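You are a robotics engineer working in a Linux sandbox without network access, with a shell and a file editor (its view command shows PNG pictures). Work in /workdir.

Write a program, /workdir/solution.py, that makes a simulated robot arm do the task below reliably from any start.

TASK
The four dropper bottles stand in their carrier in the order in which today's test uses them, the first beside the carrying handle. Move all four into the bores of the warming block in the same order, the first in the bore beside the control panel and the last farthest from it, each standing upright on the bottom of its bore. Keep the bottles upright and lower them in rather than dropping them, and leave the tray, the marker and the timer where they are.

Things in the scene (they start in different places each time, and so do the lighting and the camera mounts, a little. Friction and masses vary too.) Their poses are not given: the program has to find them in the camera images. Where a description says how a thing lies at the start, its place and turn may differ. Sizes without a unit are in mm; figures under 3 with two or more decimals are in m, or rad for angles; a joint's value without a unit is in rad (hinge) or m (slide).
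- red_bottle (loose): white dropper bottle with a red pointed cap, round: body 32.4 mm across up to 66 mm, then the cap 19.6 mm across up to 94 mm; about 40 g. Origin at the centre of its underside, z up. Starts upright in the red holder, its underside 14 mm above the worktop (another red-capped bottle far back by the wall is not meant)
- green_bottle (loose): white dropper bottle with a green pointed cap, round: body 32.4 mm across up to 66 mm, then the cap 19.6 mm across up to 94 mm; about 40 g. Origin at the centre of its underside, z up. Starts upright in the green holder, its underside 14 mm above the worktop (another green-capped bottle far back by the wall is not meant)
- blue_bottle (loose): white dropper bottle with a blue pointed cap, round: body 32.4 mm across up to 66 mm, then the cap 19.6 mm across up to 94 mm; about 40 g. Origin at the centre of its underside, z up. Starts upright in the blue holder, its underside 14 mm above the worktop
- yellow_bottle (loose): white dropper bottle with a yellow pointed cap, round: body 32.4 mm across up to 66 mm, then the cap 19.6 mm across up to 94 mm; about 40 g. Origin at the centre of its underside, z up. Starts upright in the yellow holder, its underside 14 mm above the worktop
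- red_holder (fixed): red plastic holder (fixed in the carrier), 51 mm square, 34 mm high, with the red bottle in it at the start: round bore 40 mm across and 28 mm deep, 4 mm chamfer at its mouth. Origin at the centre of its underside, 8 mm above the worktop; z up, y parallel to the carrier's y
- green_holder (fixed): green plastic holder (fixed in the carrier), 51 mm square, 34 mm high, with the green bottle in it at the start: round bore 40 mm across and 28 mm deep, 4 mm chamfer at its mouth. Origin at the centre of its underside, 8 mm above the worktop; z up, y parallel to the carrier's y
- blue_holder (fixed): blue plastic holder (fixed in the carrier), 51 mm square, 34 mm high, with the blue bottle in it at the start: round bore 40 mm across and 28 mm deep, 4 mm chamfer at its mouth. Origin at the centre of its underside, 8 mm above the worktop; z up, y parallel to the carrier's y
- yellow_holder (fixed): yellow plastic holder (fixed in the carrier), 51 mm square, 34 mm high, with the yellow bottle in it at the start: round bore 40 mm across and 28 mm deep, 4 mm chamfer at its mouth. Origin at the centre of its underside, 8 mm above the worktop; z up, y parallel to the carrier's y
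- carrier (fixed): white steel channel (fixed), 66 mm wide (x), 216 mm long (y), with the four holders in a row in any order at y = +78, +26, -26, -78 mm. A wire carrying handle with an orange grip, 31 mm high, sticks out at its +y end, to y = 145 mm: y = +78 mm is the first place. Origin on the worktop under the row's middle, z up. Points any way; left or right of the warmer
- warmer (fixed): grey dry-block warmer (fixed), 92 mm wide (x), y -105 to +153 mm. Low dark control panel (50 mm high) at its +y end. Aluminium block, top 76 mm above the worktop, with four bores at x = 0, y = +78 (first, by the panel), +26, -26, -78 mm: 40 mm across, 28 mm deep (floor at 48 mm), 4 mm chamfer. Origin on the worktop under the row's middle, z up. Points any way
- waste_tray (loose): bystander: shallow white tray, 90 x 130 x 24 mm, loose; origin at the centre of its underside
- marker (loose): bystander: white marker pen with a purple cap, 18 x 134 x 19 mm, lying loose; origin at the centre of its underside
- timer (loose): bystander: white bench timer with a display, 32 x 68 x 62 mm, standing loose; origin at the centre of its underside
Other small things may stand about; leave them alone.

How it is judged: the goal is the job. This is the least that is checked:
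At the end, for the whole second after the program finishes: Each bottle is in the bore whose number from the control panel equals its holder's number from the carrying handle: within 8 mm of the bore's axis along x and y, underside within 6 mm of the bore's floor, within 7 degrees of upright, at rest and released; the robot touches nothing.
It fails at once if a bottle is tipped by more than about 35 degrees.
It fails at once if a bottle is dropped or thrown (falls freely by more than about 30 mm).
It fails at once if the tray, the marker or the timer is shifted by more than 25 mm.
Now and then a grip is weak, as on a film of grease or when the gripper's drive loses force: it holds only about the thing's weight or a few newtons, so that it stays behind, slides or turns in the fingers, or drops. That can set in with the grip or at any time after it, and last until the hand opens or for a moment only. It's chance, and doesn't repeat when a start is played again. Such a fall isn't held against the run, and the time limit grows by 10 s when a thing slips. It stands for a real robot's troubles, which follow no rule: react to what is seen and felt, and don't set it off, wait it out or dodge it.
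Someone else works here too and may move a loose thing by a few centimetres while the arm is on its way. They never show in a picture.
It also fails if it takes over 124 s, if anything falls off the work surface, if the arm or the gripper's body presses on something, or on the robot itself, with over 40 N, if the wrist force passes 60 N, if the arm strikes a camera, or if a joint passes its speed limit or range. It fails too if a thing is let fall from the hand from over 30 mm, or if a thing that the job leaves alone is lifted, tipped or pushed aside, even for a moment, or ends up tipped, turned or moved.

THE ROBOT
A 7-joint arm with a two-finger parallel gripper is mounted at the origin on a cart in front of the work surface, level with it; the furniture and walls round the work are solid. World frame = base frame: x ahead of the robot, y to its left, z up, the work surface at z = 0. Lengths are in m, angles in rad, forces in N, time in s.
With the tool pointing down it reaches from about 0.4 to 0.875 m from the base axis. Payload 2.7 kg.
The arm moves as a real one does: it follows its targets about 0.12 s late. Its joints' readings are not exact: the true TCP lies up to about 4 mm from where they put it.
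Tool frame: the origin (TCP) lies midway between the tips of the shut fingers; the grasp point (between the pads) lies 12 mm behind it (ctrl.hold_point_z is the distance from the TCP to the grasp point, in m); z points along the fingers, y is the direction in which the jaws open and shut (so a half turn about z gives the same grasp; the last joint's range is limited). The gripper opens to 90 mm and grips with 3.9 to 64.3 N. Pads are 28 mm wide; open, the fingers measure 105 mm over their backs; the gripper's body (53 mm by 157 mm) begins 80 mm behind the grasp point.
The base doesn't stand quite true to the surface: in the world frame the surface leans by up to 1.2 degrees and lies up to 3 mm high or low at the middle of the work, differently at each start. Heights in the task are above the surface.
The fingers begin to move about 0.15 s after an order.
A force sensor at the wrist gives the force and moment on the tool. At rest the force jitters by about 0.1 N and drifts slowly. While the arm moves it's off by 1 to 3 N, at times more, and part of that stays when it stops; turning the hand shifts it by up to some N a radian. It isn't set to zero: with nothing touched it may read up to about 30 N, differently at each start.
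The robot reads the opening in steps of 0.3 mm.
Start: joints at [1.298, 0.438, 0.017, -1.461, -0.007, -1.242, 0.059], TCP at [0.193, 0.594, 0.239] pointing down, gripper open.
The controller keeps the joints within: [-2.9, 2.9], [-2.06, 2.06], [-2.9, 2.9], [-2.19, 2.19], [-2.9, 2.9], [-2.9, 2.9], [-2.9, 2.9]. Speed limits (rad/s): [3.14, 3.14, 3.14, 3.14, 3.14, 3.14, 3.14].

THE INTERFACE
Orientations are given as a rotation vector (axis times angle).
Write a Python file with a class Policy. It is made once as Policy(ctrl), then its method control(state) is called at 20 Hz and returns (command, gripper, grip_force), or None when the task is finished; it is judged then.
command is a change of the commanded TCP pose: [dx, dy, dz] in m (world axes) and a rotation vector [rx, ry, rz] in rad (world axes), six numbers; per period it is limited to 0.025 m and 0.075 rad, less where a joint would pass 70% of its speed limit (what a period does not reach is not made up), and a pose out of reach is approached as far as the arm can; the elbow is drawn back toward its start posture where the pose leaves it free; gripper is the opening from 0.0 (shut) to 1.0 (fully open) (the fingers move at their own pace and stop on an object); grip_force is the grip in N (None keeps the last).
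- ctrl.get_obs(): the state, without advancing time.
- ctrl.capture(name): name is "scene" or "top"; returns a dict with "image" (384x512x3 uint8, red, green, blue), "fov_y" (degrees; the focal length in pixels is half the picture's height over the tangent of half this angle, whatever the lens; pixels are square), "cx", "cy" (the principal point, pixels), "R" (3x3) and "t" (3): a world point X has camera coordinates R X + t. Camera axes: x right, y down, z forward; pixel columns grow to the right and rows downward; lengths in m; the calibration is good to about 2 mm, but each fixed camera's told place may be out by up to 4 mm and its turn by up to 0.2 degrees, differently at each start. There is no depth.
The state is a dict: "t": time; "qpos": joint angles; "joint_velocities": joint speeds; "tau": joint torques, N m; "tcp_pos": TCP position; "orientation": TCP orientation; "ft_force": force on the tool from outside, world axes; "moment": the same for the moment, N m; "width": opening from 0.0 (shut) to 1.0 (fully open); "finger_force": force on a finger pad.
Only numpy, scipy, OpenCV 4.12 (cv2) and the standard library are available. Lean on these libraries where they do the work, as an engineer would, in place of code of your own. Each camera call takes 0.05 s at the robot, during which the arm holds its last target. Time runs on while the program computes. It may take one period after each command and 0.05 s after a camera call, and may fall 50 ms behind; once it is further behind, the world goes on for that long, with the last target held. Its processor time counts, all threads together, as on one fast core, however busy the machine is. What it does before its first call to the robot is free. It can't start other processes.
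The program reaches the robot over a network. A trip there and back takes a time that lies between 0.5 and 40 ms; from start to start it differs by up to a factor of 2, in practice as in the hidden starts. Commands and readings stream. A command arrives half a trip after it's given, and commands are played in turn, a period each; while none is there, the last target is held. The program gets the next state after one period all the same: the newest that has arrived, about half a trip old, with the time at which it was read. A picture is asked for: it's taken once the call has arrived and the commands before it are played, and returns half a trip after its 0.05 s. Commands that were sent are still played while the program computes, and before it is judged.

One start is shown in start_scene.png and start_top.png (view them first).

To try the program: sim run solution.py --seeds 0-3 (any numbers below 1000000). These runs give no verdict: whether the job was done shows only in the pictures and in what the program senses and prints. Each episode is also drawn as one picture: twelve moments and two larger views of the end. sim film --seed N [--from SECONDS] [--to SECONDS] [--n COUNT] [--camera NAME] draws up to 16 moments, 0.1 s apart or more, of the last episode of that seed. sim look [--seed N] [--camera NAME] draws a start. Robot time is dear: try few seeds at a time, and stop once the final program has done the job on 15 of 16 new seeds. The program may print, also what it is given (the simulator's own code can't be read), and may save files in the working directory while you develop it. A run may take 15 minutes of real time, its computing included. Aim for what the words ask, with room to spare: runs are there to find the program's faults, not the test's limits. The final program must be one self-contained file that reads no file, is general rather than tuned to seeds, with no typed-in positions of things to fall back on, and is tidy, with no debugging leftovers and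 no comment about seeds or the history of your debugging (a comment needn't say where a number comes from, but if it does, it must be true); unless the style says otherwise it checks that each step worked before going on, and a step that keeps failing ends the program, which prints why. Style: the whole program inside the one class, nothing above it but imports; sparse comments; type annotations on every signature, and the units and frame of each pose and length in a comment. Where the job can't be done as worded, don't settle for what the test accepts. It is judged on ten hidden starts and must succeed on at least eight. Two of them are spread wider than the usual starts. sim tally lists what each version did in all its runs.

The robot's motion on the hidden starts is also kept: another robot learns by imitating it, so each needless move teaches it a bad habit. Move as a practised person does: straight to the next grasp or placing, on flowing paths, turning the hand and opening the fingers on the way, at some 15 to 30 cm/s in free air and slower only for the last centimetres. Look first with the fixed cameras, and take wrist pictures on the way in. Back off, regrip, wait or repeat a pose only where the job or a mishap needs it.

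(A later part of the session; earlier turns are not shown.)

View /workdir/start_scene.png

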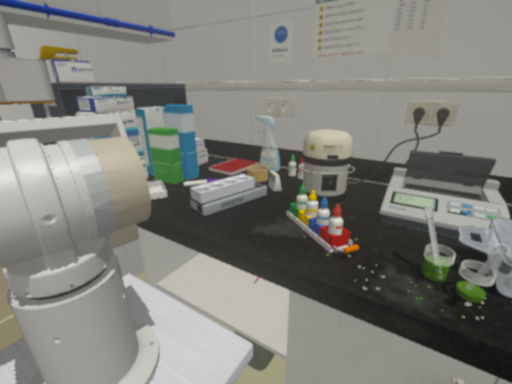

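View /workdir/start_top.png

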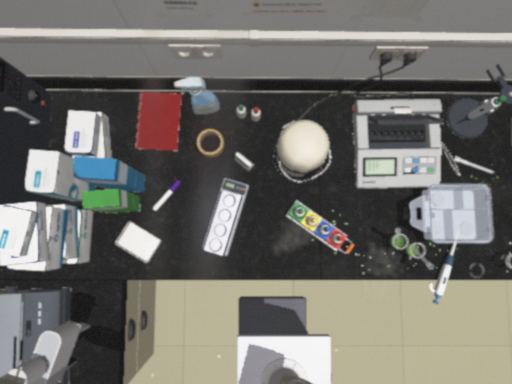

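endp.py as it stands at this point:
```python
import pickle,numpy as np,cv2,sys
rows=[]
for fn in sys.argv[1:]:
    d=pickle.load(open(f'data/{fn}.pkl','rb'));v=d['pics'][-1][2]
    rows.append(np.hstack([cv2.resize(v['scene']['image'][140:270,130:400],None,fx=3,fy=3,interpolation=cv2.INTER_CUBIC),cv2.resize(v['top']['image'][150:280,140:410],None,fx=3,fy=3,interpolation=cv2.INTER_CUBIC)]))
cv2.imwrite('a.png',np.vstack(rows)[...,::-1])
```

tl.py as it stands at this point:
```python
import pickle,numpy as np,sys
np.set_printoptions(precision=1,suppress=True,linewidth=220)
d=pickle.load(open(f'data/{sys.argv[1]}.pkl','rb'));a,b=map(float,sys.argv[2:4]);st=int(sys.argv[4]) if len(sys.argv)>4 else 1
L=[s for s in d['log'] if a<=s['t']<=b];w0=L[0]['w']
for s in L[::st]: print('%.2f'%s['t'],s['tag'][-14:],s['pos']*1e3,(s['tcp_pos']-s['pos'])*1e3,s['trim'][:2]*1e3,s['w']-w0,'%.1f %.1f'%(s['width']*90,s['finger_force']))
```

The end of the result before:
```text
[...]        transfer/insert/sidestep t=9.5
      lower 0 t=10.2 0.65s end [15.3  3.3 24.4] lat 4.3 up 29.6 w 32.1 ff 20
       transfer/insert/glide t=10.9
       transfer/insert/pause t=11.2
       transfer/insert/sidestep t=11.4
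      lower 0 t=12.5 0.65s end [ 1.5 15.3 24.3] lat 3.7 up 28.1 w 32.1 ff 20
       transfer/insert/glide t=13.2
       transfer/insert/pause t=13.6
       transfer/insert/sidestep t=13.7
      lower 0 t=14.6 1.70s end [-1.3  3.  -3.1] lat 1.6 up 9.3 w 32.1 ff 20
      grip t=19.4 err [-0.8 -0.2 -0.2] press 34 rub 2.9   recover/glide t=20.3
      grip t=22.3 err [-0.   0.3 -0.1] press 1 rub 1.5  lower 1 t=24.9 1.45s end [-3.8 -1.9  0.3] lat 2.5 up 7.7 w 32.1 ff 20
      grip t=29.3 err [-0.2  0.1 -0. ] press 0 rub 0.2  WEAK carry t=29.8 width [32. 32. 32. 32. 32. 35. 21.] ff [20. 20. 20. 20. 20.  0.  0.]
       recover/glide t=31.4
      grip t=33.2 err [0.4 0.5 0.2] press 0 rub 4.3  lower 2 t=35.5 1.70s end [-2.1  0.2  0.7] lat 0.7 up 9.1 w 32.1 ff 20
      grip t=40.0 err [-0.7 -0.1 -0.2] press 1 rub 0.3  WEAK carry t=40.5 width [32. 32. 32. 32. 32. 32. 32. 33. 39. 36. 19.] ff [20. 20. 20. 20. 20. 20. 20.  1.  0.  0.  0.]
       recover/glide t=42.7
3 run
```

```bash
cd /workdir; python3 endp.py run_0.515_-0.115 run_0.475_0.307 run_0.535_-0.026; python3 tl.py run_0.475_0.307 25.8 30.4 1|cut -c1-130; python3 - <<'E'
import pickle,numpy as np
for fn in 'run_0.515_-0.115 run_0.475_0.307 run_0.535_-0.026'.split():
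    L=pickle.load(open(f'data/{fn}.pkl','rb'))['log'];w=L[0]['w']
    for k,s in enumerate(L):
        if s['tag']=='transfer/insert/lower' and s['w'][2]-L[k-4]['w'][2]>4 and L[k-1]['w'][2]-L[k-5]['w'][2]<4 and s['t']<19 and s['tcp_pos'][2]>.1:
            b=L[k-4]
            print(fn,round(s['t'],1),(s['tcp_pos']*1e3).round(),[((L[k+j]['w']-b['w']).round(1).tolist(),(L[k+j]['ft_force']-b['ft_force'])[:2].round(1).tolist()) for j in(0,1,2)])
E
```

View /workdir/a.png

```text
25.83 r/insert/lower [494.6 290.8 113. ] [ 1.1 -0.5  0. ] [-0.4 -1.3] [0. 0. 0.] 31.1 20.1
25.88 r/insert/lower [494.6 290.8 112.6] [ 1.7 -0.5  0. ] [-0.4 -1.3] [-0.8 -0.9  9.7] 31.1 20.1
25.93 r/insert/lower [494.6 290.8 112.6] [ 2.  -0.7  0. ] [-0.4 -1.3] [-0.2  0.   7.3] 31.1 20.2
25.98 r/insert/lower [494.6 290.8 112.6] [ 1.9 -0.8  0. ] [-0.4 -1.3] [0.2 0.2 7.2] 31.1 20.2
26.03 r/insert/glide [494.6 290.8 112.8] [ 1.7 -0.7 -0.2] [-0.4 -1.3] [0.3 0.4 6.9] 31.1 20.2
26.08 r/insert/glide [494.6 290.8 113.6] [ 1.6 -0.7 -1. ] [-0.4 -1.3] [0.6 0.6 6.6] 31.1 20.2
26.13 r/insert/glide [494.6 290.8 115.2] [ 1.5 -0.7 -2.5] [-0.4 -1.3] [0.9 0.8 5.9] 31.1 20.2
26.18 r/insert/glide [494.6 290.8 117.1] [ 1.4 -0.7 -4.4] [-0.4 -1.3] [1.2 1.1 5.5] 31.1 20.3
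26.23 r/insert/glide [494.6 290.8 118.7] [ 1.3 -0.7 -6. ] [-0.4 -1.3] [1.5 1.3 4. ] 31.1 20.3
26.28 r/insert/glide [494.6 290.8 119.4] [ 1.  -0.6 -6.6] [-0.4 -1.3] [ 2.6  2.3 -2.5] 31.1 20.3
26.33 r/insert/glide [494.6 290.8 119.6] [ 0.7 -0.5 -6.6] [-0.4 -1.3] [ 3.7  3.1 -8. ] 31.1 20.3
26.38 r/insert/pause [494.6 290.8 119.6] [ 0.2 -0.4 -6.4] [-0.4 -1.3] [  4.6   4.5 -11.5] 31.1 20.3
26.43 r/insert/pause [494.6 290.8 119.6] [-0.2 -0.1 -6.1] [-0.4 -1.3] [  4.7   4.6 -12. ] 31.1 20.3
26.48 r/insert/pause [494.6 290.8 119.6] [-0.4 -0.  -5.9] [-0.4 -1.3] [  4.7   4.6 -12.2] 31.1 20.4
26.53 nsert/sidestep [495.3 291.2 119.6] [-1.2 -0.4 -5.7] [-0.4 -1.3] [  4.8   4.6 -12.4] 31.1 20.4
26.58 nsert/sidestep [496.  291.5 119.6] [-1.9 -0.7 -5.6] [-0.4 -1.3] [  4.8   4.6 -12.3] 31.1 20.4
26.63 nsert/sidestep [496.7 291.8 119.6] [-2.6 -1.  -5.5] [-0.4 -1.3] [  4.5   4.4 -12.2] 31.1 20.3
26.68 r/insert/glide [496.6 291.7 119.6] [-2.3 -1.  -5.1] [-0.4 -1.3] [  3.8   3.7 -11.9] 31.1 20.3
26.73 r/insert/glide [495.9 291.4 119.6] [-1.3 -0.8 -4.6] [-0.4 -1.3] [  2.9   3.  -11.6] 31.1 20.2
26.78 r/insert/glide [494.6 290.9 119.6] [ 0.2 -0.4 -3.9] [-0.4 -1.3] [  2.6   2.7 -12.1] 31.1 20.2
26.83 r/insert/glide [493.3 290.3 119.6] [ 1.5  0.1 -3.4] [-0.4 -1.3] [  2.6   2.8 -11.6] 31.1 20.2
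26.88 r/insert/glide [492.6 290.  119.6] [ 2.2  0.3 -3.3] [-0.4 -1.3] [  3.2   3.3 -11.2] 31.1 20.2
26.93 r/insert/glide [492.5 289.9 119.6] [ 2.3  0.5 -2.8] [-0.4 -1.3] [  2.5   2.6 -11.7] 31.1 20.2
26.98 r/insert/pause [492.5 289.9 119.6] [ 2.2  0.5 -1.7] [-0.4 -1.3] [  2.    2.1 -11.1] 31.1 20.2
27.03 r/insert/pause [492.5 289.9 119.6] [ 2.2  0.4 -0.4] [-0.4 -1.3] [  1.4   1.4 -11. ] 31.1 20.1
27.08 r/insert/pause [492.5 289.9 119.6] [2.  0.3 0.6] [-0.4 -1.3] [  1.9   2.  -11. ] 31.1 20.1
27.13 nsert/sidestep [491.7 289.6 119.6] [2.5 0.6 1. ] [-0.4 -1.3] [  2.8   2.8 -11.7] 31.1 20.2
27.18 nsert/sidestep [491.  289.3 119.6] [2.9 0.9 1.3] [-0.4 -1.3] [  3.4   3.4 -11.5] 31.1 20.3
27.23 r/insert/glide [491.1 289.3 119.6] [2.5 0.9 1.4] [-0.4 -1.3] [  4.4   4.3 -11.4] 31.1 20.4
27.28 r/insert/glide [491.6 289.5 119.6] [1.5 0.7 1.6] [-0.4 -1.3] [  5.5   5.4 -11.6] 31.1 20.5
27.33 r/insert/glide [492.5 289.9 119.6] [0.2 0.4 1.8] [-0.4 -1.3] [  6.1   6.  -12. ] 31.1 20.6
27.38 r/insert/glide [493.3 290.2 119.6] [-0.9  0.1  2. ] [-0.4 -1.3] [  5.7   5.5 -11.8] 31.1 20.6
27.43 r/insert/glide [493.8 290.4 119.6] [-1.4 -0.2  2. ] [-0.4 -1.3] [  6.    5.9 -11.5] 31.1 20.6
27.48 r/insert/glide [494.  290.5 119.6] [-1.5 -0.3  2. ] [-0.4 -1.3] [  6.    6.1 -11.2] 31.1 20.6
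27.53 r/insert/pause [494.  290.5 119.6] [-1.5 -0.4  2.1] [-0.4 -1.3] [  6.2   6.3 -11. ] 31.1 20.6
27.58 r/insert/pause [494.  290.5 119.6] [-1.4 -0.5  2.1] [-0.4 -1.3] [  6.4   6.4 -10.6] 30.8 20.7
27.63 r/insert/pause [494.  290.5 119.6] [-1.5 -0.5  2.1] [-0.4 -1.3] [  6.5   6.6 -10.7] 30.8 20.7
27.68 r/insert/lower [494.  290.5 118.1] [-1.5 -0.5  3.6] [-0.3 -1.2] [  6.3   6.3 -11.7] 30.8 20.7
27.73 r/insert/lower [494.  290.5 116.9] [-1.4 -0.5  4.9] [-0.2 -1.2] [  6.    5.9 -11.9] 30.8 20.6
27.78 r/insert/lower [494.  290.5 116. ] [-1.4 -0.6  5.9] [-0.  -1.1] [  6.2   6.2 -11.9] 30.8 20.6
27.83 r/insert/lower [494.  290.5 115.3] [-1.4 -0.6  6.6] [ 0.1 -1.1] [  6.3   6.3 -11.8] 30.8 20.7
27.88 r/insert/lower [493.9 290.5 114.7] [-1.3 -0.6  7.2] [ 0.1 -1.1] [  5.7   5.7 -11.7] 30.8 20.6
27.93 r/insert/lower [493.9 290.5 121.7] [-1.  -0.6  0. ] [ 0.1 -1.1] [ 5.1  5.2 -7.3] 31.1 20.6
27.98 r/insert/lower [493.8 290.3 121.5] [-0.6 -0.5 -0.1] [ 0.1 -1.1] [ 4.8  5.  -8. ] 31.1 20.5
28.03 r/insert/lower [493.6 290.2 121. ] [-0.3 -0.4  0.3] [ 0.1 -1.1] [  4.9   5.1 -11.1] 31.1 20.5
28.08 r/insert/lower [493.2 289.7 120.2] [ 0.3 -0.   1.4] [ 0.1 -1.1] [  4.3   4.3 -12. ] 31.1 20.4
28.13 r/insert/lower [492.8 289.4 119.2] [0.5 0.4 2.7] [ 0.1 -1.1] [  4.5   4.6 -12.1] 31.1 20.4
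28.18 r/insert/lower [492.5 289.1 118. ] [0.7 0.6 4. ] [ 0.1 -1.1] [  4.8   4.9 -11.6] 31.1 20.5
28.23 r/insert/lower [492.3 288.9 116.8] [0.9 0.8 5.2] [ 0.1 -1.1] [  5.    5.1 -11.3] 31.1 20.5
28.28 r/insert/lower [492.1 288.8 115.9] [1.1 0.9 6.1] [ 0.1 -1.1] [  5.2   5.4 -11.5] 31.1 20.5
28.33 r/insert/lower [492.  288.7 115.2] [1.1 0.9 6.8] [ 0.1 -1.1] [  5.3   5.5 -11.5] 31.1 20.5
28.38 r/insert/lower [491.6 288.3 114.6] [1.7 1.4 7.4] [ 0.1 -1.1] [  4.2   4.4 -11.4] 31.1 20.4
28.43 r/insert/lower [491.1 287.9 114. ] [2.4 1.7 7.9] [ 0.1 -1.1] [ 3.8  4.1 -8.8] 31.1 20.4
28.48 r/insert/lower [490.7 287.5 113.4] [3.  2.  8.3] [ 0.1 -1.1] [ 3.9  4.1 -8.6] 31.1 20.4
28.53 r/insert/lower [490.4 287.2 112.8] [3.3 2.1 8.5] [ 0.1 -1.1] [ 4.3  4.5 -8.3] 31.1 20.5
28.58 r/insert/lower [490.4 287.2 112.2] [3.4 2.2 8.6] [ 0.1 -1.1] [ 4.8  5.1 -7.8] 31.1 20.5
28.63 r/insert/lower [490.4 287.2 120.4] [3.3 2.1 0. ] [ 0.1 -1.1] [ 5.2  5.6 -7.5] 31.1 20.6
28.68 r/insert/lower [490.4 287.2 120. ] [3.2 2.1 0. ] [ 0.1 -1.1] [ 5.6  5.9 -7.2] 31.1 20.6
28.73 r/insert/lower [490.4 287.2 119.7] [3.1 2.1 0.1] [ 0.1 -1.1] [ 5.9  6.1 -8.8] 31.1 20.6
28.78 r/insert/lower [490.4 287.2 119.2] [2.9 2.1 0.9] [ 0.1 -1.1] [  6.2   6.5 -12.6] 31.1 20.6
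28.83 r/insert/lower [490.4 287.3 118.5] [2.4 1.9 2.1] [ 0.1 -1.1] [  6.9   7.2 -12.2] 30.8 20.7
28.88 r/insert/lower [490.4 287.3 117.5] [2.  1.8 3.2] [ 0.1 -1.1] [ 5.9  6.  -8.5] 30.5 23.8
28.93 r/insert/lower [490.4 287.3 116.4] [1.7 1.5 4.3] [ 0.1 -1.1] [  6.1   6.6 -11.6] 28.7 28.8
28.98 r/insert/lower [490.4 287.3 115.6] [1.7 1.5 5.1] [ 0.1 -1.1] [ 5.9  6.5 -9.7] 28.7 29.2
29.03 r/insert/lower [490.4 287.3 115. ] [1.7 1.5 5.7] [ 0.1 -1.1] [ 6.1  6.6 -9.7] 28.7 29.1
29.08 r/insert/lower [490.4 287.3 114.4] [1.6 1.5 6.3] [ 0.1 -1.1] [  6.3   6.7 -10. ] 28.7 29.1
29.13 r/insert/lower [490.4 287.3 113.8] [1.6 1.5 6.9] [ 0.1 -1.1] [  6.5   6.8 -10.3] 28.7 29.1
29.18 r/insert/lower [490.4 287.3 113.2] [1.6 1.5 7.5] [ 0.1 -1.1] [  5.7   6.2 -10.1] 28.7 29.0
29.23 r/insert/lower [490.3 287.2 112.6] [1.9 1.6 8.1] [ 0.1 -1.1] [  4.9   5.7 -10.1] 28.7 29.0
29.28 r/insert/lower [489.9 287.  112. ] [2.3 1.8 8.7] [ 0.1 -1.1] [  4.1   5.2 -10. ] 28.7 28.9
29.33 r/insert/lower [489.4 286.7 111.4] [2.9 2.1 9.3] [ 0.1 -1.1] [ 3.5  4.8 -8.8] 28.7 29.1
29.38 r/insert/lower [489.  286.5 110.8] [3.3 2.3 9.7] [ 0.1 -1.1] [ 3.6  4.9 -8. ] 28.7 29.2
29.43 r/insert/lower [488.7 286.4 110.2] [ 3.6  2.4 10. ] [ 0.1 -1.1] [ 4.   5.2 -7.9] 28.7 29.3
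29.48 r/insert/lower [488.6 286.4 119.8] [3.6 2.4 0. ] [ 0.1 -1.1] [ 4.6  5.5 -7.5] 28.7 29.5
29.53 r/insert/lower [488.6 286.4 119.3] [3.6 2.5 0. ] [ 0.1 -1.1] [ 5.2  5.8 -7.1] 28.7 29.6
29.58 r/insert/lower [488.6 286.4 119.1] [3.5 2.5 0.1] [ 0.1 -1.1] [  6.2   6.4 -10. ] 28.7 29.2
29.63 r/insert/lower [488.9 286.5 118.6] [3.1 2.3 0.9] [ 0.1 -1.1] [  7.6   7.2 -12.3] 28.7 28.9
29.68 r/insert/lower [489.5 286.9 117.8] [2.2 1.8 2.1] [ 0.1 -1.1] [  9.1   8.1 -12.3] 28.7 28.9
29.73 r/insert/lower [490.  287.3 116.8] [1.6 1.4 3.3] [ 0.1 -1.1] [  9.6   8.5 -11. ] 28.7 29.2
29.78 r/insert/lower [490.6 287.7 115.9] [1.  1.  4.2] [ 0.1 -1.1] [  9.6   8.6 -10.2] 28.7 29.3
29.83 r/insert/lower [491.1 288.  115.3] [0.6 0.7 4.9] [ 0.1 -1.1] [  8.4   7.7 -12.4] 28.7 28.9
29.88 r/insert/lower [491.3 288.1 114.7] [0.5 0.6 5.6] [ 0.1 -1.1] [  7.4   7.1 -12. ] 28.7 28.8
29.93 r/insert/lower [491.3 288.1 114.1] [0.6 0.6 6.3] [ 0.1 -1.1] [  6.2   6.4 -12. ] 28.7 28.8
29.98 r/insert/lower [491.3 288.1 113.5] [0.7 0.6 6.9] [ 0.1 -1.1] [ 5.3  6.2 -8.9] 28.7 29.2
30.03 ansfer/release [491.2 288.1 120.7] [ 0.9  0.7 -0.5] [ 0.1 -1.1] [ 4.7  5.4 -7.4] 28.7 29.5
30.08 ansfer/release [491.2 288.1 121.2] [ 1.   0.7 -1.3] [ 0.1 -1.1] [ 5.3  6.2 -7.1] 28.7 29.6
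30.13 ansfer/release [491.2 288.1 121.7] [ 0.9  0.7 -1.8] [ 0.1 -1.1] [  6.1   6.7 -12.3] 28.7 28.8
30.18 ansfer/release [491.2 288.1 121.7] [ 0.8  0.6 -1.1] [ 0.1 -1.1] [  6.8   6.8 -11.9] 28.7 28.8
30.23 ansfer/release [491.2 288.1 121.7] [-0.1  0.  -0.3] [ 0.1 -1.1] [ 1.6  1.8 -8.9] 29.9 2.9
30.28 ansfer/release [491.2 288.1 121.7] [-2.5 -2.2 -0.4] [ 0.1 -1.1] [ -0.7  -0.3 -10.8] 34.2 0.1
30.33 ecover/release [491.2 288.1 122.2] [-2.6 -2.9 -0.9] [ 0.1 -1.1] [ -0.4  -0.1 -11.6] 39.7 0.0
30.38 recover/glide [491.2 288.1 122.9] [-2.5 -3.1 -1.5] [ 0.1 -1.1] [ -0.4  -0.2 -11.4] 45.5 0.0
run_0.515_-0.115 7.8 [ 588. -147.  108.] [([-0.9, 2.3, 16.4], [-2.6, 2.1]), ([-3.3, 3.2, 21.3], [-5.2, 2.5]), ([-2.3, 3.1, 23.1], [-4.4, 2.5])]
run_0.515_-0.115 9.4 [ 591. -144.  108.] [([-1.4, 0.9, 18.2], [-1.4, 0.5]), ([-3.7, 2.5, 26.1], [-4.8, 2.3]), ([-3.9, 2.8, 26.8], [-4.4, 2.6])]
run_0.515_-0.115 11.4 [ 594. -154.  108.] [([-0.9, 1.3, 17.5], [-1.3, 1.2]), ([-2.8, 2.3, 22.7], [-3.5, 2.3]), ([-3.1, 2.6, 22.7], [-3.9, 2.2])]
run_0.515_-0.115 13.7 [ 582. -141.  108.] [([-1.6, 1.2, 23.1], [-3.2, -0.1]), ([-3.6, 1.5, 29.1], [-5.5, 0.2]), ([-3.1, 1.2, 26.1], [-4.9, 0.1])]
run_0.475_0.307 10.4 [551. 282. 116.] [([-2.7, 0.7, 14.3], [-3.8, -1.0]), ([-1.2, 1.9, 11.2], [-1.6, -0.1]), ([-0.2, 2.4, 10.8], [-1.0, 0.5])]
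run_0.475_0.307 12.0 [553. 286. 116.] [([-1.3, -1.2, 25.0], [-1.8, -2.2]), ([-4.0, -1.4, 24.0], [-3.8, -1.5]), ([-3.1, -0.9, 23.4], [-3.2, -1.1])]
run_0.475_0.307 14.1 [558. 276. 116.] [([-3.5, 1.3, 25.6], [-5.3, 2.0]), ([-5.5, 0.4, 26.1], [-6.8, 0.8]), ([-4.7, 1.2, 24.8], [-5.9, 1.7])]
run_0.475_0.307 16.4 [545. 286. 117.] [([-0.3, -2.7, 15.5], [0.7, -2.1]), ([-2.5, -1.4, 25.5], [-2.4, -2.0]), ([-1.9, 0.6, 19.2], [-1.0, 0.2])]
run_0.535_-0.026 7.1 [563. -92. 107.] [([-0.4, 0.5, 10.2], [-1.7, -0.8]), ([-2.6, 2.3, 19.2], [-4.0, 0.5]), ([-2.0, 2.4, 21.4], [-3.5, 0.8])]
run_0.535_-0.026 8.8 [571. -90. 106.] [([-3.5, 2.1, 26.6], [-4.5, 1.1]), ([-4.4, 2.1, 26.3], [-6.4, 1.1]), ([-1.9, 1.3, 23.4], [-3.0, 0.2])]
run_0.535_-0.026 10.7 [572. -98. 106.] [([-0.6, 1.4, 19.8], [-1.3, 0.6]), ([-3.4, 2.0, 24.7], [-4.0, 1.5]), ([-3.5, 2.9, 29.6], [-4.7, 2.0])]
run_0.535_-0.026 13.0 [558. -86. 106.] [([-1.8, -0.1, 26.3], [-2.9, -0.7]), ([-3.5, -0.8, 28.2], [-4.2, -1.3]), ([-2.5, -0.9, 24.5], [-3.1, -1.3])]
```

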